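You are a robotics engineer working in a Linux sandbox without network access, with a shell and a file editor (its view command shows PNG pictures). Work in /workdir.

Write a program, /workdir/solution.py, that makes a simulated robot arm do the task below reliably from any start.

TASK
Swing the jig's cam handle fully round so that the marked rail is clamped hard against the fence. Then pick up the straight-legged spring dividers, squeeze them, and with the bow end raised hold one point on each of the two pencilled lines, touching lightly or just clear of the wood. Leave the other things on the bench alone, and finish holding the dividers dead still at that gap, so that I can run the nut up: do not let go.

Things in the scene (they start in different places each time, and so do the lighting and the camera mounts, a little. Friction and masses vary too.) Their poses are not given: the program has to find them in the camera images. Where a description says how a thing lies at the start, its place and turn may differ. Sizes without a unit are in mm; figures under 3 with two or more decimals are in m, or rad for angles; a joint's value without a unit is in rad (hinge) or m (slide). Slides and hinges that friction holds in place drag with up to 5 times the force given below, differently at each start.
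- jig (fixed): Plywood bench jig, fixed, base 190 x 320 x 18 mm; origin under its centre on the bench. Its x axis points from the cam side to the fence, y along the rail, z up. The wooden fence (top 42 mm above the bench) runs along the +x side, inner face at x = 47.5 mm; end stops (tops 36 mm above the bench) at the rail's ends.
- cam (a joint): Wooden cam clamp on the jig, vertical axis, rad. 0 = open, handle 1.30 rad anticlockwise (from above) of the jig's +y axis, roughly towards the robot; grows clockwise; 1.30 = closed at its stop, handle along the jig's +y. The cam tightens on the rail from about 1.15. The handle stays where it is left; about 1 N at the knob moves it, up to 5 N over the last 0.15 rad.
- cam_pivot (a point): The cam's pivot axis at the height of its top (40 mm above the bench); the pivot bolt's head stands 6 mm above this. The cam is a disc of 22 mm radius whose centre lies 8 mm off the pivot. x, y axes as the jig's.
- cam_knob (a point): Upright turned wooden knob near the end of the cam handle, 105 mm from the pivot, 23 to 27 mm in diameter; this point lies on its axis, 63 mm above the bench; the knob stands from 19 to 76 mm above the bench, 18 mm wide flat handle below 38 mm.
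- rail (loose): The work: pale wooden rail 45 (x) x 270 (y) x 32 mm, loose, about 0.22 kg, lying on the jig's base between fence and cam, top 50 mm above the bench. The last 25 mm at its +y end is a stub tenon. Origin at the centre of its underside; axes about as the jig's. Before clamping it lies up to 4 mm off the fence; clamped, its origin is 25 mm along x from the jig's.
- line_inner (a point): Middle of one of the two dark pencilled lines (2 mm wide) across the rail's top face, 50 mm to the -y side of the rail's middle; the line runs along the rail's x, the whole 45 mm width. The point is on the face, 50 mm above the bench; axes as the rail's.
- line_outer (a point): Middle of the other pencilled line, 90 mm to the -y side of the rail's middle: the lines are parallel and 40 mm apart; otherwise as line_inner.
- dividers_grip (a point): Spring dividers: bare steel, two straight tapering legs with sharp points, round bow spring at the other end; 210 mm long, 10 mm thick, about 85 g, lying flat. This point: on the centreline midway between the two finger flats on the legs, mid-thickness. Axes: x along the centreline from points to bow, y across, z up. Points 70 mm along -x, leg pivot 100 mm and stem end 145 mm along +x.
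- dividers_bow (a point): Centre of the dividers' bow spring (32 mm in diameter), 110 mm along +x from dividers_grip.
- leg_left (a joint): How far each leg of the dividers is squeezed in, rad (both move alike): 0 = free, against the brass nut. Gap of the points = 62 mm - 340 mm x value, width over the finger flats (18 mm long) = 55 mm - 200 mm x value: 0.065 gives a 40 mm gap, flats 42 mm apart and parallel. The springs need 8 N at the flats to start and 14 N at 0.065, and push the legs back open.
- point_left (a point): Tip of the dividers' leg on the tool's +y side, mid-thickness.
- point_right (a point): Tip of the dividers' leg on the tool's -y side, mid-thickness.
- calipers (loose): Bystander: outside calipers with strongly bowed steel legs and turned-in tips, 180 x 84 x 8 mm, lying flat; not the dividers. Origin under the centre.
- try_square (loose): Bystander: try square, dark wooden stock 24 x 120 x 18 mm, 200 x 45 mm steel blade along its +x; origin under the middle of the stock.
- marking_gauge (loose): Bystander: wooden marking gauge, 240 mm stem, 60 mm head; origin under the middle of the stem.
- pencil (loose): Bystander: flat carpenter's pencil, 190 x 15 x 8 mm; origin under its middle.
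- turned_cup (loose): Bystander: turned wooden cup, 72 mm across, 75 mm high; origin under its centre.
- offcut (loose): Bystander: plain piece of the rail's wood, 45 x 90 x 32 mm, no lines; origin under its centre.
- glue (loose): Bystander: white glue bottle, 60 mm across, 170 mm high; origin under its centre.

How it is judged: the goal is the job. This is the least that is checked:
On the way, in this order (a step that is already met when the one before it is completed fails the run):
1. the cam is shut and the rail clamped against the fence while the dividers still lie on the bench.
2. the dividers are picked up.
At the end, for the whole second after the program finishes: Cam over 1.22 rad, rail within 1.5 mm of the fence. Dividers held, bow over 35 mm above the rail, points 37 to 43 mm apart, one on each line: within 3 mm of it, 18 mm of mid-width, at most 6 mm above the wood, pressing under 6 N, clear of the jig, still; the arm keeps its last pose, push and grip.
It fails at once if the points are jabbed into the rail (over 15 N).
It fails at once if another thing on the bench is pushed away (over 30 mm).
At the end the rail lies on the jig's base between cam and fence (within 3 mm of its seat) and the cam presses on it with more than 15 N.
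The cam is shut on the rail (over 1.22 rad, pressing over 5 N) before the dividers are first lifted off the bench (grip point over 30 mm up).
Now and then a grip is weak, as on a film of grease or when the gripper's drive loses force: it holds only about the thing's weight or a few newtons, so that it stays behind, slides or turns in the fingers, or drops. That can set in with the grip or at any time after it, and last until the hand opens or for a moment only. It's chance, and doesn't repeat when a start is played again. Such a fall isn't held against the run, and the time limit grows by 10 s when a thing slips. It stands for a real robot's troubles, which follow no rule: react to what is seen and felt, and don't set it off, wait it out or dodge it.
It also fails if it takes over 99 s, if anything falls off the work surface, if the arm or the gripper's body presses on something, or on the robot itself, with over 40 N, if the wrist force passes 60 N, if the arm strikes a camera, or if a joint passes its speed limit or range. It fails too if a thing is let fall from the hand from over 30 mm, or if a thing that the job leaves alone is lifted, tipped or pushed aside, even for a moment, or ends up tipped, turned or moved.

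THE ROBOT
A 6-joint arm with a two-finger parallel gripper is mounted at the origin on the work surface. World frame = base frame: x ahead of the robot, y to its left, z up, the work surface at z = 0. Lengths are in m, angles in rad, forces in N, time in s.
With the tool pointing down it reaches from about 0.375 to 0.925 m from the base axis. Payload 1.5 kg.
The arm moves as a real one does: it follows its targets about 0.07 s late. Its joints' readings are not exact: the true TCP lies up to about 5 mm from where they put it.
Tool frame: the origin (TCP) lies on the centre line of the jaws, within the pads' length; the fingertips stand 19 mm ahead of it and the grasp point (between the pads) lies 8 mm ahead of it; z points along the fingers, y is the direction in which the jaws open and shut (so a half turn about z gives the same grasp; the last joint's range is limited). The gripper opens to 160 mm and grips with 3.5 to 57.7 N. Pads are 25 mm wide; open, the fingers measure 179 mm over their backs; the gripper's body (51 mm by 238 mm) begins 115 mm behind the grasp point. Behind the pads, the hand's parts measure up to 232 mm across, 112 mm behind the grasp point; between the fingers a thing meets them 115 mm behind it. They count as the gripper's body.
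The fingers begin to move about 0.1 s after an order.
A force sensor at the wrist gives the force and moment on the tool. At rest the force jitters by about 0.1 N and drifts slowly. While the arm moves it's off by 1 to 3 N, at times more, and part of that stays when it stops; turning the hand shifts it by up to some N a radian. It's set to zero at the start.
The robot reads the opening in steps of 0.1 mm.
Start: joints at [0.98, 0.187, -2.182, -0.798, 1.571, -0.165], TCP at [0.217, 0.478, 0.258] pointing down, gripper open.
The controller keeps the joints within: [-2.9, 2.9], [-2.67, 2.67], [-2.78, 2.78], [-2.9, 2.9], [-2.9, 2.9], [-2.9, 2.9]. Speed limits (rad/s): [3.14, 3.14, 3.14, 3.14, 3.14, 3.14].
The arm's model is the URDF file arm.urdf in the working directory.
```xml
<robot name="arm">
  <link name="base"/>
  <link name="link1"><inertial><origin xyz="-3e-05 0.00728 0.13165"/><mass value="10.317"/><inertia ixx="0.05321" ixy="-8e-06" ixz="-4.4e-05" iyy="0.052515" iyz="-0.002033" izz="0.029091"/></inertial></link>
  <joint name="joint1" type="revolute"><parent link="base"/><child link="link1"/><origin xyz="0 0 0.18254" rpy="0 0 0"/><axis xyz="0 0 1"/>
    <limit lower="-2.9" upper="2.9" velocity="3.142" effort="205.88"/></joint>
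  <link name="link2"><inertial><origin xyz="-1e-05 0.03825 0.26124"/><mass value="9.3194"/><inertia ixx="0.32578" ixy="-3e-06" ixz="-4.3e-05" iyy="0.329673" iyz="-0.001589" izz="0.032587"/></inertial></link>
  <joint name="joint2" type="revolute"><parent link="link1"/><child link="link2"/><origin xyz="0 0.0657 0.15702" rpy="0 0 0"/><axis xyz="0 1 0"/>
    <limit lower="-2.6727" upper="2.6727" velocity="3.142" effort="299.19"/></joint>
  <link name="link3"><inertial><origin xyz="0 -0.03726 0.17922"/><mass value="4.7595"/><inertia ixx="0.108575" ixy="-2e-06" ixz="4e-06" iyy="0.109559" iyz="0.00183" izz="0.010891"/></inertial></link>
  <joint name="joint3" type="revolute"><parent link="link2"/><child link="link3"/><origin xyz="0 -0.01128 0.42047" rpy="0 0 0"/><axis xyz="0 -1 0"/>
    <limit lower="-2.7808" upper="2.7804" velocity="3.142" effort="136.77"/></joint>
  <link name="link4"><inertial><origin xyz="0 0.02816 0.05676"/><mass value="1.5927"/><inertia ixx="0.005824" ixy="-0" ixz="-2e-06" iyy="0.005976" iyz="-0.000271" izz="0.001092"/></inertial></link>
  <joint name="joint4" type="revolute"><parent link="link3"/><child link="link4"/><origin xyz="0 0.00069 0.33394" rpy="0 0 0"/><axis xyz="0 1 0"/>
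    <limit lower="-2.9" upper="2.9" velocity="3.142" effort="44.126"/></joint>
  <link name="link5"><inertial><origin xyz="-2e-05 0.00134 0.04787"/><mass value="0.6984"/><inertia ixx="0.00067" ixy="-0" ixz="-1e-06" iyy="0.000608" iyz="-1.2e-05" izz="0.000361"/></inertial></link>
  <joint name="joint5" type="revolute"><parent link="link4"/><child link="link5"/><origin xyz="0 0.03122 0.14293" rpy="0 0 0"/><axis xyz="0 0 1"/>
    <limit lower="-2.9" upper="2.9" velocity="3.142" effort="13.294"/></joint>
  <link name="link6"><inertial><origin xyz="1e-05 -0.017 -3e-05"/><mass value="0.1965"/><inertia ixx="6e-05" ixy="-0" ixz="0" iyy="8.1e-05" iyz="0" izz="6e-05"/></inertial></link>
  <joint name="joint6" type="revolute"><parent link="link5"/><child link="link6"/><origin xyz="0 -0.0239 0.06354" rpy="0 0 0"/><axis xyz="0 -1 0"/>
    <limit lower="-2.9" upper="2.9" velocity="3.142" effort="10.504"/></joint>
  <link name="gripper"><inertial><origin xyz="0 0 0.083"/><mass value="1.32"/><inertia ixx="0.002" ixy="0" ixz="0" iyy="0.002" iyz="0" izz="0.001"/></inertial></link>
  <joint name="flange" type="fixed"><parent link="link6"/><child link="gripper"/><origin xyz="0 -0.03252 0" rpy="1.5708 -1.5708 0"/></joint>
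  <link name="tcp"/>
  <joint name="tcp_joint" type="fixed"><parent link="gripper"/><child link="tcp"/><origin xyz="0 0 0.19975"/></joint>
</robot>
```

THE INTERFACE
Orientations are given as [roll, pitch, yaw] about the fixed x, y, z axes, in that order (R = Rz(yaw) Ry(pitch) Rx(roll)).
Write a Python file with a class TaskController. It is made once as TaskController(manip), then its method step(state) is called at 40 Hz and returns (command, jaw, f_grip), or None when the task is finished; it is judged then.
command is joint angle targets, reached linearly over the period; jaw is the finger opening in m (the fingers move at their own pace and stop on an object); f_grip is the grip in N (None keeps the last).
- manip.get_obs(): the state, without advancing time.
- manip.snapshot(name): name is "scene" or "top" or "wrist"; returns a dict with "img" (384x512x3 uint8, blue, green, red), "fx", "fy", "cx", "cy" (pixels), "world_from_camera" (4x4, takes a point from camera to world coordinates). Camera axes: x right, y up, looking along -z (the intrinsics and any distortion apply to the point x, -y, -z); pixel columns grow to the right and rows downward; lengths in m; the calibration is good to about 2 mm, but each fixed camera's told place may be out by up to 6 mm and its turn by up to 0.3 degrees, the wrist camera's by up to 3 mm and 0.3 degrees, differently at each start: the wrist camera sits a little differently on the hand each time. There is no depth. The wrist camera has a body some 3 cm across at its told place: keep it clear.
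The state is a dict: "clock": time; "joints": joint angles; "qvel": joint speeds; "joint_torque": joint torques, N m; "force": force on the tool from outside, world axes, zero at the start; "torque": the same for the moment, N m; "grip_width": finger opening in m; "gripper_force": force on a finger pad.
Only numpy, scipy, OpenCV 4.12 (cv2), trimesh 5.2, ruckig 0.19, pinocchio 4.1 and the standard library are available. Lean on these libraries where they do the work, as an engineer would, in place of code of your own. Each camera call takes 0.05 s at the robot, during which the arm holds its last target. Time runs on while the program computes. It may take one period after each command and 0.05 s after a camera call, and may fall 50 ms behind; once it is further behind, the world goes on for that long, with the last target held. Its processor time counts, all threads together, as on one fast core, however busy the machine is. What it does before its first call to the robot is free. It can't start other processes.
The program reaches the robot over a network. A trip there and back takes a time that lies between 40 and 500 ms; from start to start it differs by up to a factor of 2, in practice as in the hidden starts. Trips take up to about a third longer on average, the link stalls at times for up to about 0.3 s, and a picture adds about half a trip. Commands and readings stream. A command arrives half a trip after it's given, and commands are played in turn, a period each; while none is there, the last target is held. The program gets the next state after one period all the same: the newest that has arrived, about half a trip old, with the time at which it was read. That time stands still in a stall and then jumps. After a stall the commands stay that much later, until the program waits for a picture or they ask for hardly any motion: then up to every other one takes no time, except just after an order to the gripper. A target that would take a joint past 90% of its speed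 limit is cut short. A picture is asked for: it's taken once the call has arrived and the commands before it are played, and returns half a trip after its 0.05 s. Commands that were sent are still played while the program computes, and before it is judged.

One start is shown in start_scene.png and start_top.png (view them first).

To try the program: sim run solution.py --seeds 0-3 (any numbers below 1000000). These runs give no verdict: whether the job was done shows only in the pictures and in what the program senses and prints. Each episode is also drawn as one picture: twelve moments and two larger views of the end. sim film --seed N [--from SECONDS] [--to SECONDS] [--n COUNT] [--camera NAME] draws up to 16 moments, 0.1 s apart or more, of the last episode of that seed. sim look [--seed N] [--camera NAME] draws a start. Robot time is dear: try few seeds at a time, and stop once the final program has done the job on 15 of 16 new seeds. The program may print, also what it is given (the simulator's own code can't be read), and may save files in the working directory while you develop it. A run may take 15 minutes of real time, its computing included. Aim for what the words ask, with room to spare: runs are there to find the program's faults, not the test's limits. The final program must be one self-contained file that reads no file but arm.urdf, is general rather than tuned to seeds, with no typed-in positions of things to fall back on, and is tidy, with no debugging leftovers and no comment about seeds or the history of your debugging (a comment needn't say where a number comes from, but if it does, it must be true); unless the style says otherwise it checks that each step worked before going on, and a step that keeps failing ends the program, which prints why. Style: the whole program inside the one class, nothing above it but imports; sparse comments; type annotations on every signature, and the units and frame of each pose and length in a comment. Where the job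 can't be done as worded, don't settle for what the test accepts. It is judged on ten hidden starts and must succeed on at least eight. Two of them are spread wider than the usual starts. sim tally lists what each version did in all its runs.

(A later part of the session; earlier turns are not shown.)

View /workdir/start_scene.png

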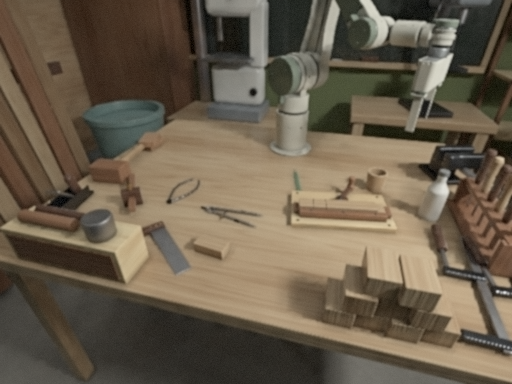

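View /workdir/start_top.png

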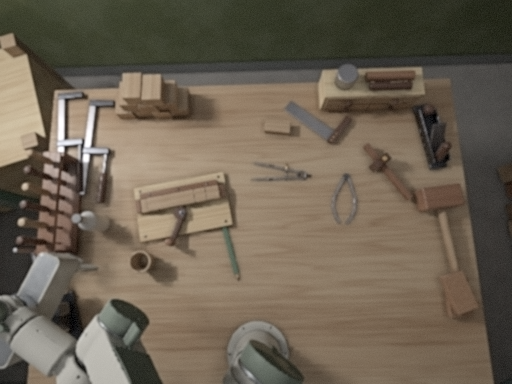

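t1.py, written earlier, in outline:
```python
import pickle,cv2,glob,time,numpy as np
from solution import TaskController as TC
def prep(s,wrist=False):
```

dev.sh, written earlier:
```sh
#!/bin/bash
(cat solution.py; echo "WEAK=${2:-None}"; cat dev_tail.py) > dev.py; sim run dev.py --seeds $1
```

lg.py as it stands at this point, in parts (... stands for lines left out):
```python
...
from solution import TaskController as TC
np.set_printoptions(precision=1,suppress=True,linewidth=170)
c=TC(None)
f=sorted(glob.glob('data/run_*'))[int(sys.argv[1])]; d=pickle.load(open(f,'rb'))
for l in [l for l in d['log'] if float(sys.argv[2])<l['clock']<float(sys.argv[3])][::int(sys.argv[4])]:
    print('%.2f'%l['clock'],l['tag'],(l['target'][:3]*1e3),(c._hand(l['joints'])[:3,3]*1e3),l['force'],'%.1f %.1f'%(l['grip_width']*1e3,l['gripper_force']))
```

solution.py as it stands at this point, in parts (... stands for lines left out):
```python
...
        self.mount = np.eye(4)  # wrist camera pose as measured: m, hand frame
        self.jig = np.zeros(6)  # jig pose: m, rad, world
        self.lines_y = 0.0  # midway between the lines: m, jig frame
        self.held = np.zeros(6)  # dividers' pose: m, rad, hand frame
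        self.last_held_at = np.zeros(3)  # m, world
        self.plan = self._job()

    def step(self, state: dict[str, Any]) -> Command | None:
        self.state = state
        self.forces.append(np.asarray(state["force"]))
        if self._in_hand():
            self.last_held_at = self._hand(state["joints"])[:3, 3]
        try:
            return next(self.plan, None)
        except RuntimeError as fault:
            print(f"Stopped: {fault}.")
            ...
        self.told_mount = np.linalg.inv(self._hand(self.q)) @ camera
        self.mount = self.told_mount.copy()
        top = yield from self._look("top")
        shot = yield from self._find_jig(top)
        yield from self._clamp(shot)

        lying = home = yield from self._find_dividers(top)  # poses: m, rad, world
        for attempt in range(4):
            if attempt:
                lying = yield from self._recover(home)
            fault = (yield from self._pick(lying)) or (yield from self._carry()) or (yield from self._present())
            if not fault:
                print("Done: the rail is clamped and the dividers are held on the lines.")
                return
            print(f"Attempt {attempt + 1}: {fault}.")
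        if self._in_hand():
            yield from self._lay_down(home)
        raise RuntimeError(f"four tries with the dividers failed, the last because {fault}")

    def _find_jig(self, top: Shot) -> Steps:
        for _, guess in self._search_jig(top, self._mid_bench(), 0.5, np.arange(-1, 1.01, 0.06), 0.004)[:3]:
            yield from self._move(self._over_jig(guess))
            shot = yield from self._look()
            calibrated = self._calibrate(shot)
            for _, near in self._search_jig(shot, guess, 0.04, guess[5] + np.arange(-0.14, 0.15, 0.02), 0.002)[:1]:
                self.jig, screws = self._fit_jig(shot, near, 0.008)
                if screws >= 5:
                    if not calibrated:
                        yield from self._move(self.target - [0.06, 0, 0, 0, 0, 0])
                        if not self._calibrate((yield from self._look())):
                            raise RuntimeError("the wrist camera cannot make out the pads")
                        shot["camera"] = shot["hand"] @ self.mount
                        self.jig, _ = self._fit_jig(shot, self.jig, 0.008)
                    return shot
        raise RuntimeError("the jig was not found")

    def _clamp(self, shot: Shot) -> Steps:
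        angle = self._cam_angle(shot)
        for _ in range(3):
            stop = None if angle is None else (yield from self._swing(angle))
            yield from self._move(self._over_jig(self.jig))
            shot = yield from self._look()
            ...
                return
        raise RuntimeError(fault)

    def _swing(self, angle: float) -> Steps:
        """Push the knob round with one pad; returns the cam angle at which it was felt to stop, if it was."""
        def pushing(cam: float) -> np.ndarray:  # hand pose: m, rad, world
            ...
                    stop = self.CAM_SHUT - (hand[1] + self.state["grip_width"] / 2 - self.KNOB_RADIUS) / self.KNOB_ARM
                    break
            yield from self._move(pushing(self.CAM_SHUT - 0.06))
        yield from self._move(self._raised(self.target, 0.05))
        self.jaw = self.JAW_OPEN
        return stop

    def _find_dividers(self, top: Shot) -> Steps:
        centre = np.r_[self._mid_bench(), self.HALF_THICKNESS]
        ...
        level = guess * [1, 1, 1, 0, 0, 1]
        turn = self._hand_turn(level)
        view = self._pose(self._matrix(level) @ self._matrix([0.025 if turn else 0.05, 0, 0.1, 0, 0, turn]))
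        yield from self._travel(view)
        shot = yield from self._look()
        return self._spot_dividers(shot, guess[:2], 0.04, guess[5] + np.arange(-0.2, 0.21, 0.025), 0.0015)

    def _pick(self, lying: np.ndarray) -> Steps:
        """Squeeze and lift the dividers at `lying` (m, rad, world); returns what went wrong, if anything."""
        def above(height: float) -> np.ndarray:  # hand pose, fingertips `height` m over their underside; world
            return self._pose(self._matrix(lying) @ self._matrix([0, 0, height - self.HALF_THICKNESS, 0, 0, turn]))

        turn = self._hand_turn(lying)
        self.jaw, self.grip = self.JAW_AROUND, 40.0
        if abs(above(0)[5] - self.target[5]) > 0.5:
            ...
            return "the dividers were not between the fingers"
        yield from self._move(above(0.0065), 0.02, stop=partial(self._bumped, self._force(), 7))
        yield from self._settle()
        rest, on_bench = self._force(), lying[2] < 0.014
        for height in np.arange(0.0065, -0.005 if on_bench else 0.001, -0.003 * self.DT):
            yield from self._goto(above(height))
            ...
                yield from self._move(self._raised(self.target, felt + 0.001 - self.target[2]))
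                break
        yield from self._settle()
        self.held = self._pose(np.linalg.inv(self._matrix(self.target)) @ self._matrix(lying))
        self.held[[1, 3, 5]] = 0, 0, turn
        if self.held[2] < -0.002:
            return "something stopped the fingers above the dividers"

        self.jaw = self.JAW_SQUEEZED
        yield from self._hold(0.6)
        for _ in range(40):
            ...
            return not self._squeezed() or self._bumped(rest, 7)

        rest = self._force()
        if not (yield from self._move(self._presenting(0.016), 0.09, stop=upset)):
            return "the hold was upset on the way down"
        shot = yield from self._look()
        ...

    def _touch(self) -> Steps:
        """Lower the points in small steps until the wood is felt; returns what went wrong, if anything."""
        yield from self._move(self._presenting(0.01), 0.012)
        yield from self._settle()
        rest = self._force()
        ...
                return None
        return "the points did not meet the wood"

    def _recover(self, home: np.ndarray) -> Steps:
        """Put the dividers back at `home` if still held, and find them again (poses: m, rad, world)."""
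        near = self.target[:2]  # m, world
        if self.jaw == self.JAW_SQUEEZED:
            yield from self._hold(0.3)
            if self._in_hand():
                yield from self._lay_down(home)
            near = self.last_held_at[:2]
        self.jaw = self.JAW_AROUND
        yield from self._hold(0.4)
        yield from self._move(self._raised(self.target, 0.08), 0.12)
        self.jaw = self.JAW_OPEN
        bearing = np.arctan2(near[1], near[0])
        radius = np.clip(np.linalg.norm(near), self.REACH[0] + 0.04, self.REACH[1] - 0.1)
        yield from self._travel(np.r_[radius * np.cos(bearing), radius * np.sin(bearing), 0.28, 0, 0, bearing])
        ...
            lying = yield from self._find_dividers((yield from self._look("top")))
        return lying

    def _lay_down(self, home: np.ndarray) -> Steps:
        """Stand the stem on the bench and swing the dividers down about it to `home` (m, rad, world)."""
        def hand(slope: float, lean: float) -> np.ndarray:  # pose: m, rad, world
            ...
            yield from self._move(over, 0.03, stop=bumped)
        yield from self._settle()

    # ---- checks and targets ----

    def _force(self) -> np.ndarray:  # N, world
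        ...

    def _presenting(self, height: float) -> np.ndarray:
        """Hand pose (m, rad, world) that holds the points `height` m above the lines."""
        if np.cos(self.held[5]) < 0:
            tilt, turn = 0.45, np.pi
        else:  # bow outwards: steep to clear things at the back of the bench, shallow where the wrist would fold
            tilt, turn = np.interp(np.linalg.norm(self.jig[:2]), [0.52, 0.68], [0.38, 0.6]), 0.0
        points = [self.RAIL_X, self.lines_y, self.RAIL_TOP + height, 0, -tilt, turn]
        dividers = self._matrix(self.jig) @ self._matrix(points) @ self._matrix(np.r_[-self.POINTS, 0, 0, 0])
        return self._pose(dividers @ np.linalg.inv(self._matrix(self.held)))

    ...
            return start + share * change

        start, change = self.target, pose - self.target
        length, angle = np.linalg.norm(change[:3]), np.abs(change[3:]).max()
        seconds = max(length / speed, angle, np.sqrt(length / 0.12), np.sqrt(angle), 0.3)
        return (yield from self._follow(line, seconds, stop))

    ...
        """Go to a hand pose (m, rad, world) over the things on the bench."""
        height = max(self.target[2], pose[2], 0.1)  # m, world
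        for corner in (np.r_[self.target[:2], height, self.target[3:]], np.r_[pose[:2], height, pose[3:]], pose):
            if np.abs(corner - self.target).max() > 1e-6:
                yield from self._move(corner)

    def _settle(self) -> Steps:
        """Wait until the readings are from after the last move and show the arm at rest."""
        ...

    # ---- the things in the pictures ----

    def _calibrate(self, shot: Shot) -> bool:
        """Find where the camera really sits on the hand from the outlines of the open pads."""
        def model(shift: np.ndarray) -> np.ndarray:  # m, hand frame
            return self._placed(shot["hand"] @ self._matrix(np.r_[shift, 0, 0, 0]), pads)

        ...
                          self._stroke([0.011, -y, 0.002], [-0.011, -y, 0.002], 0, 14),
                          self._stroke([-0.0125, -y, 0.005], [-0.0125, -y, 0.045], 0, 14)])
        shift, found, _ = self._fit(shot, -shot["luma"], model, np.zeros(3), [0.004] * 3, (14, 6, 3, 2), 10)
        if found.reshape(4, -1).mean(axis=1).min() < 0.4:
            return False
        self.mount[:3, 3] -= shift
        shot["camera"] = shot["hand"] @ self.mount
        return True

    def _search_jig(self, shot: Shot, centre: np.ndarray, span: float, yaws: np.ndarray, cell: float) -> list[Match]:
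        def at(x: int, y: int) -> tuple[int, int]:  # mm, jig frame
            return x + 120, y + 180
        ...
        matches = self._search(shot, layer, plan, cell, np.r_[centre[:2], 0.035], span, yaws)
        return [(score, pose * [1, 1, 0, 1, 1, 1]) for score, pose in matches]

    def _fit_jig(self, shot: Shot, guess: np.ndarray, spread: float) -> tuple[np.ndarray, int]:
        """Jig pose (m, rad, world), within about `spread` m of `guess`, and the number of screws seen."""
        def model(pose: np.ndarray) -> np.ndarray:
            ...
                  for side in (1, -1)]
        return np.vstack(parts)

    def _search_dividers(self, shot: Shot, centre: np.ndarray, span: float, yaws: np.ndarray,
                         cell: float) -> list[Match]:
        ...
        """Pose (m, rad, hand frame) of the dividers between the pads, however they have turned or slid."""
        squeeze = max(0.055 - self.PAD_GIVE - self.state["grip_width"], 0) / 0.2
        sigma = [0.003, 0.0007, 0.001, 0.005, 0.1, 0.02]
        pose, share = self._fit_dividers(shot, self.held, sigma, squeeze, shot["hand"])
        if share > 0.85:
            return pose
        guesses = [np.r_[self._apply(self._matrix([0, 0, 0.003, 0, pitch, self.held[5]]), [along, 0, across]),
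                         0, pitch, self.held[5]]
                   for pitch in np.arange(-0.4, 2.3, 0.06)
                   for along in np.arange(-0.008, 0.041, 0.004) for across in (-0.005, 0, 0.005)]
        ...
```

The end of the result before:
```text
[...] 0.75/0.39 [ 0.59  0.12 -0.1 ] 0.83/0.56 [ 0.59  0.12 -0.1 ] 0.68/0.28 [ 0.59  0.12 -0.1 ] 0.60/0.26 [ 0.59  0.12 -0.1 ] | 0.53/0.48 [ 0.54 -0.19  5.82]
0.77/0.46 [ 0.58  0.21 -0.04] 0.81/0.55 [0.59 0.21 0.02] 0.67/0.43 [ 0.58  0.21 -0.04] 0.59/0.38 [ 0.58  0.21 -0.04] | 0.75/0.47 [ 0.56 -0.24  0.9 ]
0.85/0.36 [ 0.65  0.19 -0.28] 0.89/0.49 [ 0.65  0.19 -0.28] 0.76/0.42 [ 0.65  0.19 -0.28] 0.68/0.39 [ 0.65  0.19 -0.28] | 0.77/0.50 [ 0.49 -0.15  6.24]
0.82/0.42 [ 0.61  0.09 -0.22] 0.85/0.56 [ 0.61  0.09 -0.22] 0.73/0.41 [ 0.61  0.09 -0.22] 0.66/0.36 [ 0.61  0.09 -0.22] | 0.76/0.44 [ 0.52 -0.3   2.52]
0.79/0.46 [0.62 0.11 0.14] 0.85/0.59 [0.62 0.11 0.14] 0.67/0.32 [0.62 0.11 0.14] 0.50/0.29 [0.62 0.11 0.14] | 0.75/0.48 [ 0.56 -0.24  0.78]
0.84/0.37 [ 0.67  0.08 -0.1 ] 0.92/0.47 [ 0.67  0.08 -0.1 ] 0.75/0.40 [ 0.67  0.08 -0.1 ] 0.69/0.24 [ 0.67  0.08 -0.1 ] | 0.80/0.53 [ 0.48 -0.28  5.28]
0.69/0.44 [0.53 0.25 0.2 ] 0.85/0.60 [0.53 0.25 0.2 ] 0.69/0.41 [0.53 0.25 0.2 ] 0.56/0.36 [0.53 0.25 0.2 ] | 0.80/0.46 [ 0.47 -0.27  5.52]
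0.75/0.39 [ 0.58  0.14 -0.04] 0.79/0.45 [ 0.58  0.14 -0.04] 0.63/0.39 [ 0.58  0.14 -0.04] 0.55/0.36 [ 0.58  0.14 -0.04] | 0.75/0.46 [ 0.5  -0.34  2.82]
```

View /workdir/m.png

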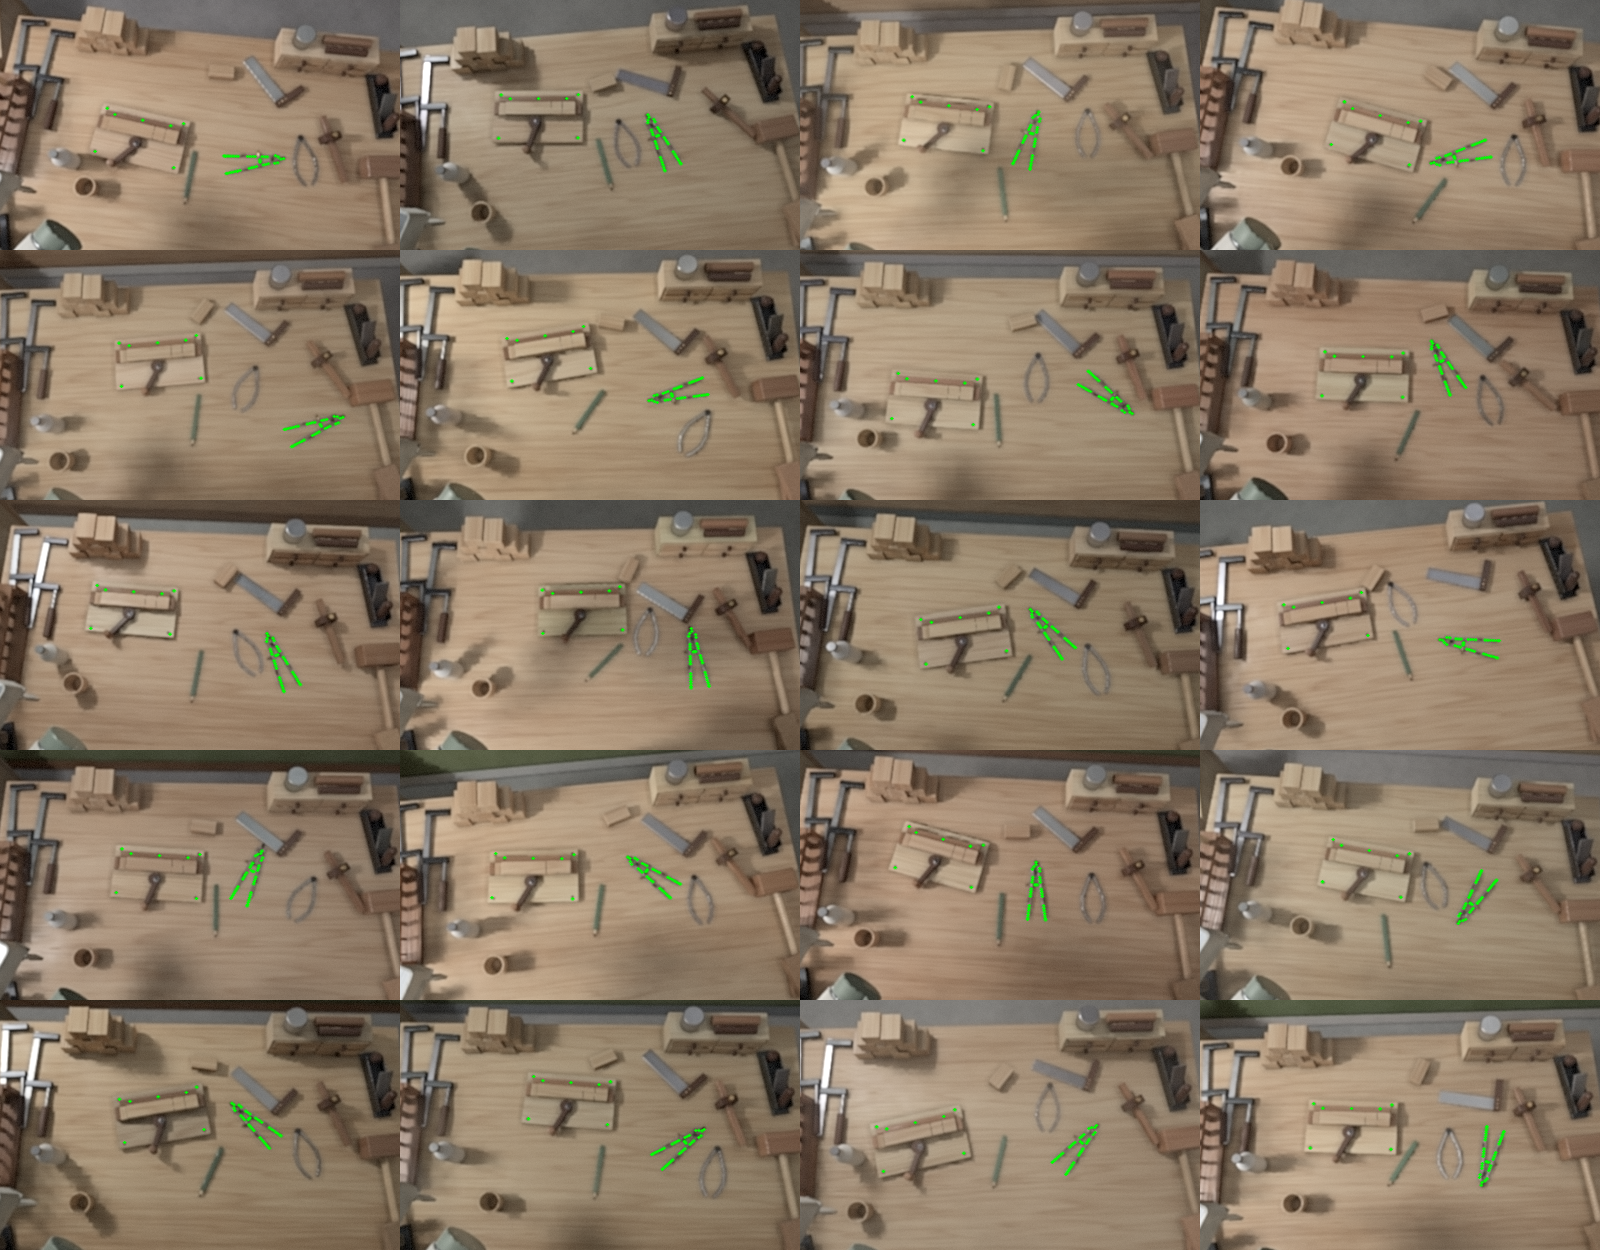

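```bash
cd /workdir; python - <<'E'
s=open('solution.py').read()
def rep(a,b):
    global s
    assert s.count(a)==1,(a,s.count(a)); s=s.replace(a,b)
def block(a,b,new): rep(s[s.index(a):s.index(b)],new)
block("    def _find_jig","    def _clamp",'''    def _find_jig(self, top: Shot) -> Steps:
        for _, guess in self._search_jig(top)[:3]:
            yield from self._move(self._over_jig(guess))
            shot = yield from self._look()
            self.jig, screws = self._fit_jig(shot, self._spot_jig(shot, guess), 0.008)
            if screws >= 5:
                return
        raise RuntimeError("the jig was not found")

    def _calibrate(self) -> Steps:
        """Find where the wrist camera really sits on the hand."""
        for along in (0.0, 0.06, 0.12):  # m, world x: another background for the pads each time
            if along:
                yield from self._move(self._over_jig(self.jig) + [along, 0, 0, 0, 0, 0])
            shift = self._fit_pads((yield from self._look()))
            if shift is not None:
                self.mount[:3, 3] -= shift
                return
        raise RuntimeError("the wrist camera cannot make out the pads")

''')
block("    def _clamp","    def _swing",'''    def _clamp(self) -> Steps:
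        stop = None
        for swings in range(4):
            yield from self._move(self._over_jig(self.jig))
            shot = yield from self._look()
            self.jig, _ = self._fit_jig(shot, self.jig, 0.004)
            angle, lines_y = self._cam_angle(shot), self._fit_lines(shot)
            if stop is None or stop < self.CAM_SHUT - 0.025:
                fault = "the cam handle was not found" if angle is None else "the cam did not reach its stop"
            elif angle is not None and angle < self.CAM_SHUT - 0.09:
                fault = "the cam did not stay shut"
            elif lines_y is None:
                fault = "the pencilled lines were not found"
            else:
                self.lines_y = lines_y
                return
            if angle is not None and swings < 3:
                stop = yield from self._swing(angle)
        raise RuntimeError(fault)

''')
rep('''        shot = yield from self._find_jig(top)
        yield from self._clamp(shot)

        lying = home = yield from self._find_dividers(top)  # poses: m, rad, world
''','''        yield from self._find_jig(top)
        yield from self._calibrate()
        yield from self._clamp()

        lying = self.home = yield from self._find_dividers(top)  # pose: m, rad, world
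''')
rep("self._recover(home)","self._recover()")
s=s.replace("self._lay_down(home)","self._lay_down()")
rep('''        yield from self._move(self._raised(self.target, 0.05))
        self.jaw = self.JAW_OPEN
''','''        yield from self._move(self._raised(self.target, 0.05))
''')
rep('''        yield from self._travel(view)
''','''        self.jaw = self.JAW_OPEN
        yield from self._travel(view)
''')
block("    def _calibrate(self, shot","        def model(shift",'''    def _fit_pads(self, shot: Shot) -> np.ndarray | None:
        """How far (m, hand frame) the open pads are seen from where they should be."""
''')
rep('''        if found.reshape(4, -1).mean(axis=1).min() < 0.4:
            return False
        self.mount[:3, 3] -= shift
        shot["camera"] = shot["hand"] @ self.mount
        return True
''','''        return shift if found.reshape(4, -1).mean(axis=1).min() > 0.4 else None
''')
block("    def _search_jig","    def _fit_jig",'''    def _search_jig(self, top: Shot) -> list[Match]:
        def at(x: int, y: int) -> tuple[int, int]:  # mm, jig frame
            return x + 120, y + 180

        plan = np.zeros((360, 240), np.float32)  # redness of base, end stops, fence, rail, cam, handle, bolt
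        cv2.rectangle(plan, at(-95, -160), at(95, 160), -0.3, -1)
        cv2.rectangle(plan, at(2, -152), at(47, 152), 0.4, -1)
        cv2.rectangle(plan, at(47, -135), at(68, 135), 0.4, -1)
        cv2.rectangle(plan, at(0, -137), at(45, 137), 0.0, -1)
        cv2.circle(plan, at(-25, 7), 22, 0.25, -1)
        cv2.line(plan, at(-26, 0), at(-120, 40), 0.18, 22)
        cv2.circle(plan, at(-26, 0), 8, -0.5, -1)
        layer = top["red"] - cv2.GaussianBlur(top["red"], (0, 0), 5)
        return self._search(top, layer, plan - cv2.GaussianBlur(plan, (0, 0), 17), 0.004,
                            np.r_[self._mid_bench(), 0.035], 0.5, np.arange(-1, 1.01, 0.06))

    def _spot_jig(self, shot: Shot, guess: np.ndarray) -> np.ndarray:
        """The pose (m, rad, world) near `guess` that best puts the jig's screws on small grey spots."""
        spots = np.clip(cv2.GaussianBlur(shot["mark"], (0, 0), 2.5) - cv2.GaussianBlur(shot["mark"], (0, 0), 6), 0, 0.15)
        steps = np.arange(-0.036, 0.037, 0.003)  # m, world
        places = np.array([[guess[0] + x, guess[1] + y, 0] for x in steps for y in steps])
        yaws = guess[5] + np.arange(-0.18, 0.19, 0.015)
        turned = np.array([self._apply(self._matrix([0, 0, 0, 0, 0, yaw]), self.SCREWS) for yaw in yaws])
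        pixels, _ = self._pixels(self._projection(shot), places[:, None, None] + turned)
        scores = np.nansum(self._sample(spots, pixels), axis=-1)
        place, yaw = np.unravel_index(scores.argmax(), scores.shape)
        return np.r_[places[place], 0, 0, yaws[yaw]]

''')
rep("        self.held = np.zeros(6)  # dividers' pose: m, rad, hand frame\n","""        self.home = np.zeros(6)  # dividers' pose when last on the bench: m, rad, world
        self.turn = 0.0  # rad, the hand's yaw on the dividers
        self.grasped = np.zeros(3)  # grip point as the fingers closed: m, hand frame
        self.held = np.zeros(6)  # dividers' pose: m, rad, hand frame
""")
rep("height - self.HALF_THICKNESS, 0, 0, turn]))\n\n        turn = self._hand_turn(lying)","height - self.HALF_THICKNESS, 0, 0, self.turn]))\n\n        self.turn = self._hand_turn(lying)")
rep("lying[2] < 0.014","lying[2] < 0.016")
block("        self.held = self._pose(np.linalg.inv(self._matrix(self.target))","        self.jaw = self.JAW_SQUEEZED",'''        self.grasped = self._apply(np.linalg.inv(self._matrix(self.target)), lying[:3]) * [1, 0, 1]
        self.held = np.r_[self.grasped, 0, 0, self.turn]
        if self.grasped[2] < -0.002:
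            return "something stopped the fingers above the dividers"
        if on_bench:
            self.home = np.r_[lying[:2], self.target[2] + 0.004, 0, 0, lying[5]]

''')
rep('''        if not (yield from self._move(self._presenting(0.016), 0.09, stop=upset)):''','''        hover = self._pose(self._matrix(self._presenting(0)) @ self._matrix([0, 0, 0.021, 0, 0, 0]))  # m, rad, world
        if not (yield from self._move(hover, 0.09, stop=upset)):''')
rep("self._presenting(0.01), 0.012)","self._presenting(0.01), 0.015)")
rep('''    def _recover(self, home: np.ndarray) -> Steps:
        """Put the dividers back at `home` if still held, and find them again (poses: m, rad, world)."""''','''    def _recover(self) -> Steps:
        """Put the dividers back if still held, and find their pose (m, rad, world) again."""''')
block("    def _lay_down","    # ---- checks",'''    def _lay_down(self) -> Steps:
        """Take the dividers home; if they hang, stand the stem on the bench and swing them down about it."""
        def hand(slope: float, lean: float) -> np.ndarray:  # pose: m, rad, world
            place = self.STEM + length * np.array([-np.cos(slope), 0, np.sin(slope)]) - [0, 0, 0.003]
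            return self._pose(self._matrix(self.home) @ self._matrix(np.r_[place, 0, -lean, 0])
                              @ self._matrix([0, 0, 0, 0, 0, self.turn]))

        def arc(share: float) -> np.ndarray:
            return hand((1 - share) * droop, (1 - share) * tilt)

        length, droop, tilt = self.STEM[0], 1.4, 0.0  # m from hand to stem end; its slope and the hand's, rad
        flat = hand(0, 0)
        if np.linalg.norm(self.target[:3] - flat[:3]) < 0.04:
            yield from self._move(flat, 0.02, stop=partial(self._bumped, self._force(), 15))
            return
        yield from self._move(np.r_[self.target[:2], self.CARRY_HEIGHT, self.target[3:]], 0.15)
        for again in (False, True):
            if not self._in_hand():
                return
            yield from self._move(np.r_[flat[:2], self.CARRY_HEIGHT, hand(0, tilt)[3:]], 0.2)
            yield from self._hold(0.3)
            shot = yield from self._look()
            held = self._fit_held(shot)
            if held is not None:
                self.held = held
                stem = self._matrix(self.home)[:3, :3].T @ shot["hand"][:3, :3] @ self._apply(self._matrix(held), self.STEM)
                length, droop = np.hypot(stem[0], stem[2]), np.clip(np.arctan2(-stem[2], stem[0]), 0, 1.5)
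            if again or droop < 1.0:
                break
            tilt = 0.5
        bumped = partial(self._bumped, self._force(), 25)
        yield from self._move(np.r_[arc(0)[:2], self.CARRY_HEIGHT, arc(0)[3:]])
        yield from self._move(self._raised(arc(0), 0.008), 0.1, stop=bumped)
        yield from self._move(arc(0), 0.02, stop=bumped)
        yield from self._follow(arc, 0.4 + 2 * droop, bumped)

''')
rep("            if self._in_hand():\n                yield from self._lay_down()\n","            if self._in_hand():\n                yield from self._lay_down()\n                yield from self._settle()\n")
rep('''        if np.cos(self.held[5]) < 0:
            tilt, turn = 0.45, np.pi
        else:  # bow outwards: steep to clear things at the back of the bench, shallow where the wrist would fold
            tilt, turn = np.interp(np.linalg.norm(self.jig[:2]), [0.52, 0.68], [0.38, 0.6]), 0.0
        points = [self.RAIL_X, self.lines_y, self.RAIL_TOP + height, 0, -tilt, turn]
''','''        if self.turn:
            tilt = 0.45
        else:  # bow outwards: steep to clear things at the back of the bench, shallow where the wrist would fold
            tilt = np.interp(np.linalg.norm(self.jig[:2]), [0.52, 0.68], [0.38, 0.6])
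        points = [self.RAIL_X, self.lines_y, self.RAIL_TOP + height, 0, -tilt, self.turn]
''')
rep('''        pose, share = self._fit_dividers(shot, self.held, sigma, squeeze, shot["hand"])
''','''        pose, share = self._fit_dividers(shot, np.r_[self.grasped, 0, self.held[4], self.turn], sigma, squeeze,
                                         shot["hand"])
''')
s=s.replace("pitch, self.held[5]]","pitch, self.turn]")
rep('''        length, angle = np.linalg.norm(change[:3]), np.abs(change[3:]).max()
''','''        length, wrist = np.linalg.norm(change[:3]), change[5] - self._mid_yaw(pose) + self._mid_yaw(start)
        angle = np.abs(np.r_[change[3:], wrist]).max()
''')
rep('''        seconds = max(length / speed, angle, np.sqrt''','''        if max(length, angle) < 1e-6:
            return True
        seconds = max(length / speed, angle, np.sqrt''')
rep('''            if np.abs(corner - self.target).max() > 1e-6:
                yield from self._move(corner)
''','''            yield from self._move(corner)
''')
rep('''            if along:
                yield from self._move(self._over_jig(self.jig) + [along, 0, 0, 0, 0, 0])
''','''            yield from self._move(self._over_jig(self.jig) + [along, 0, 0, 0, 0, 0])
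''')
open('solution.py','w').write(s)
t=open('dev_tail.py').read()
a=t.index("    def _calibrate"); b=t.index("    def _search")
t=t[:a]+"    def _fit_pads(s,sh):\n        r=super()._fit_pads(sh); s.p('cal',None if r is None else -r*1e3); return r\n"+t[b:]
open('dev_tail.py','w').write(t)
E
cat > t13.py <<'E'
from t1 import *
np.set_printoptions(precision=3,suppress=True,linewidth=200)
for f in sorted(glob.glob('data/run_*')):
    d=pickle.load(open(f,'rb')); top,s=d['shots'][:2]; c._add_layers(top); c._add_layers(s); s['camera']=s['world_from_camera']
    g=c._search_jig(top)[0][1]; p=c._spot_jig(s,g); print(g,p,c._fit_jig(s,p,.008))
E
python t13.py; ./dev.sh 6,8,9,10
```

```text
[0.524 0.113 0.035 0.    0.    0.02 ] [ 0.53   0.107  0.     0.     0.    -0.01 ] (array([ 0.53 ,  0.108,  0.003,  0.001, -0.001,  0.002]), 7)
[ 0.592  0.07   0.035  0.     0.    -0.16 ] [ 0.586  0.07   0.     0.     0.    -0.19 ] (array([ 0.588,  0.07 ,  0.002,  0.   , -0.001, -0.186]), 7)
[0.61  0.199 0.035 0.    0.    0.02 ] [ 0.613  0.205  0.     0.     0.    -0.01 ] (array([ 0.614,  0.206,  0.004,  0.001, -0.   ,  0.001]), 7)
[0.598 0.245 0.035 0.    0.    0.08 ] [0.601 0.248 0.    0.    0.    0.05 ] (array([ 0.601,  0.247,  0.005,  0.001, -0.   ,  0.05 ]), 7)
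[ 0.641  0.064  0.035  0.     0.    -0.04 ] [ 0.65   0.061  0.     0.     0.    -0.025] (array([ 0.65 ,  0.062,  0.   ,  0.001, -0.001, -0.008]), 7)
[ 0.51   0.211  0.035  0.     0.    -0.1  ] [ 0.516  0.211  0.     0.     0.    -0.13 ] (array([ 0.515,  0.21 ,  0.003,  0.001,  0.   , -0.122]), 7)
[ 0.625  0.187  0.035  0.     0.    -0.1  ] [ 0.631  0.19   0.     0.     0.    -0.1  ] (array([ 0.632,  0.19 ,  0.002,  0.001, -0.001, -0.101]), 7)
seed 6: ran (41.89 s, 0.42 s of it while the program computed)
  peaks (forces smoothed over 0.04 s; joint_speed as a share of its limit): {'wrist_N': 18.58, 'joint_speed': 0.59}
  printed:
    0.7 search [0.65, 0.44, 0.31] [0.6  0.24 0.04 0.   0.   0.08]
    3.2 jig [600.96 247.34   5.08   1.22  -0.06  50.21] 7
    4.3 cal [-1.35  0.96 -2.86]
    4.8 jig [599.61 248.14   2.     1.26  -0.25  50.27] 7
    4.8 cam 0.224
    13.4 stopped 1.3163127250321485
    15.6 jig [599.64 248.15   2.09   1.26  -0.16  50.38] 7
    15.6 cam 1.314
    15.6 search [0.76, 0.48, 0.38] [ 0.61 -0.15  0.01  0.    0.    4.02]
    19.3 spot [ 634.66 -126.68    9.01    0.05    0.76 4001.87]
    27.8 held [  -1.37    0.49    5.66    0.44    0.76 3140.45] miss [  37.75 -256.85  -17.51] w 41.7 
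    27.8 pick zmin 1.5 fmax 15.4
    29.6 held [  -1.41    0.54    4.58    0.24  -13.96 3140.84] miss [  37.13 -256.35  170.91] w 41.7 
    31.7 held [  -1.65    0.66    5.21    0.41    0.68 3138.87] miss [  4.27  -0.34 173.69] w 41.7 
    33.6 jig [599.84 247.02   2.06   0.77  -1.25  49.05] 3
    33.6 held [  -1.81    0.57    5.17    0.19    2.26 3137.83] miss [ 9.23  1.19 19.03] w 41.7 
    39.2 held [  -2.2     0.57    4.91    0.66   25.09 3138.06] miss [0.35 0.03 3.45] w 41.7 
    40.4 held [  -2.19    0.54    4.85    0.34    9.57 3137.68] miss [-0.63 -0.1   3.4 ] w 41.7 
    Done: the rail is clamped and the dividers are held on the lines.
    data/run_1799216890136256765.pkl w 41.7 f 13.7
seed 8: ran (42.39 s, 0.36 s of it while the program computed)
  peaks (forces smoothed over 0.04 s; joint_speed as a share of its limit): {'wrist_N': 23.45, 'joint_speed': 0.67}
  printed:
    0.7 search [0.69, 0.34, 0.31] [0.63 0.04 0.04 0.   0.   0.02]
    3.6 jig [629.93  38.22   3.44  -0.01  -0.62  -5.65] 7
    4.6 cal [-0.95 -1.11 -0.7 ]
    5.1 jig [628.98  37.22   2.53   0.07  -0.69  -5.86] 7
    5.1 cam 0.113
    14.1 stopped 1.3133903910580735
    16.2 jig [629.01  37.19   2.6   -0.13  -0.68  -5.69] 7
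    16.2 cam 1.313
    16.2 search [0.75, 0.5, 0.49] [ 0.49 -0.31  0.01  0.    0.    5.16]
    19.9 spot [ 480.66 -278.71    8.5     0.11    1.12 5146.76]
    28.3 held [ 1.24  0.03  4.13 -0.38 31.84  1.23] miss [-200.99 -183.85  -18.02] w 41.7 
    28.3 pick zmin 1.1 fmax 14.6
    30.1 held [ 1.33  0.01  4.84  0.81 30.16  1.84] miss [-201.88 -183.68  173.57] w 41.7 
    32.3 held [ 1.54  0.39  3.97  0.68 30.37 -0.14] miss [ -7.3    0.85 172.6 ] w 41.7 
    34.1 jig [628.39  37.14   1.5    0.37   0.08  -5.57] 3
    34.1 held [ 1.68  0.34  3.94  0.96 23.51  0.39] miss [-8.78 -0.64 19.97] w 41.7 
    39.7 held [ 1.67  0.34  4.43  2.05 38.62  0.35] miss [-0.51 -0.05  3.63] w 41.7 
    41.0 held [ 1.67  0.36  4.34  1.56 31.36 -0.03] miss [-0.8   0.1   3.71] w 41.7 
    Done: the rail is clamped and the dividers are held on the lines.
    data/run_1799216892535597193.pkl w 41.7 f 13.7
seed 9: ran (43.94 s, 0.33 s of it while the program computed)
  peaks (forces smoothed over 0.04 s; joint_speed as a share of its limit): {'wrist_N': 21.65, 'joint_speed': 0.59}
  printed:
    0.8 search [0.67, 0.43, 0.32] [0.54 0.18 0.04 0.   0.   0.08]
    3.3 jig [538.8  171.76   3.42   0.29  -1.03 111.84] 7
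    4.4 cal [-1.73  1.34 -1.29]
    5.0 jig [536.87 172.85   2.12   0.32  -1.22 111.67] 7
    5.0 cam 0.261
    13.9 stopped 1.3066989828283564
    16.1 jig [536.9  172.82   2.13   0.44  -1.12 111.88] 7
    16.1 cam 1.286
    16.1 search [0.78, 0.46, 0.43] [ 0.49 -0.25  0.01  0.    0.    1.62]
    19.9 spot [ 492.62 -294.5     9.8     0.      0.05 1632.68]
    28.5 held [  -1.53    0.36    4.99    0.52  -14.16 3146.7 ] miss [-124.28 -456.67  -19.67] w 41.7 
    28.5 pick zmin 0.9 fmax 18.8
    30.4 held [  -1.53    0.43    4.93    0.51  -13.38 3145.53] miss [-124.89 -456.13  171.1 ] w 41.7 
    32.8 held [  -1.29    0.43    5.14    0.4    -7.66 3150.91] miss [  4.99   0.56 172.55] w 41.7 
    34.8 jig [536.27 172.17   2.14   0.65  -1.01 110.93] 3
    34.8 held [  -1.48    0.5     4.94    0.29  -10.46 3150.72] miss [ 9.66  0.72 18.84] w 41.7 
    41.1 held [  -1.61    0.46    5.1     0.39   13.48 3149.22] miss [ 0.82 -0.17  2.28] w 41.7 
    42.5 held [  -1.56    0.47    5.15    0.36    7.61 3148.87] miss [ 0.18 -0.14  2.95] w 41.7 
    Done: the rail is clamped and the dividers are held on the lines.
    data/run_1799216894845735682.pkl w 41.7 f 13.7
seed 10: ran (43.19 s, 0.39 s of it while the program computed)
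  peaks (forces smoothed over 0.04 s; joint_speed as a share of its limit): {'wrist_N': 20.06, 'joint_speed': 0.6}
  printed:
    0.7 search [0.72, 0.45, 0.32] [ 0.54  0.22  0.04  0.    0.   -0.16]
    3.1 jig [ 538.37  230.53    1.25    1.26   -0.22 -140.95] 7
    4.1 cal [ 0.04 -1.92  0.61]
    4.7 jig [ 538.05  228.48    1.61    1.42   -0.38 -140.98] 7
    4.7 cam 0.302
    14.2 stopped 1.3157365277527828
    16.3 jig [ 538.1   228.45    1.72    1.42   -0.31 -140.92] 7
    16.3 cam 1.303
    16.3 search [0.76, 0.47, 0.47] [ 0.49 -0.24  0.01  0.    0.    2.94]
    20.2 spot [ 536.48 -246.82    8.36    0.04    1.51 2970.03]
    28.6 held [  -1.71    0.57    5.27    0.5    -1.24 3143.84] miss [ 108.3  -401.21  -17.71] w 41.7 
    28.6 pick zmin 1.0 fmax 17.9
    30.4 held [  -1.76    0.62    4.57    0.5    -6.21 3143.38] miss [ 107.41 -401.04  171.93] w 41.7 
    32.9 held [  -1.81    0.64    4.62    0.45   -5.33 3143.39] miss [  4.35   0.18 172.67] w 41.7 
    34.8 jig [ 537.75  227.23    1.03    0.85   -1.11 -140.71] 3
    34.8 held [  -1.89    0.65    4.83    0.44   -3.57 3142.42] miss [ 9.58  1.23 20.04] w 41.7 
    40.5 held [  -1.94    0.64    4.89    0.42   16.92 3142.16] miss [0.74 0.07 3.47] w 41.7 
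    41.7 held [  -2.06    0.63    4.82    0.45    5.57 3142.16] miss [-0.21 -0.16  3.73] w 41.7 
    Done: the rail is clamped and the dividers are held on the lines.
    data/run_1799216895286123119.pkl w 41.7 f 13.7
seed 6 drawn, picture: /workdir/pics/film_15_6.png
seed 8 drawn, picture: /workdir/pics/film_15_8.png
seed 9 drawn, picture: /workdir/pics/film_15_9.png
seed 10 drawn, picture: /workdir/pics/film_15_10.png
4 run
```

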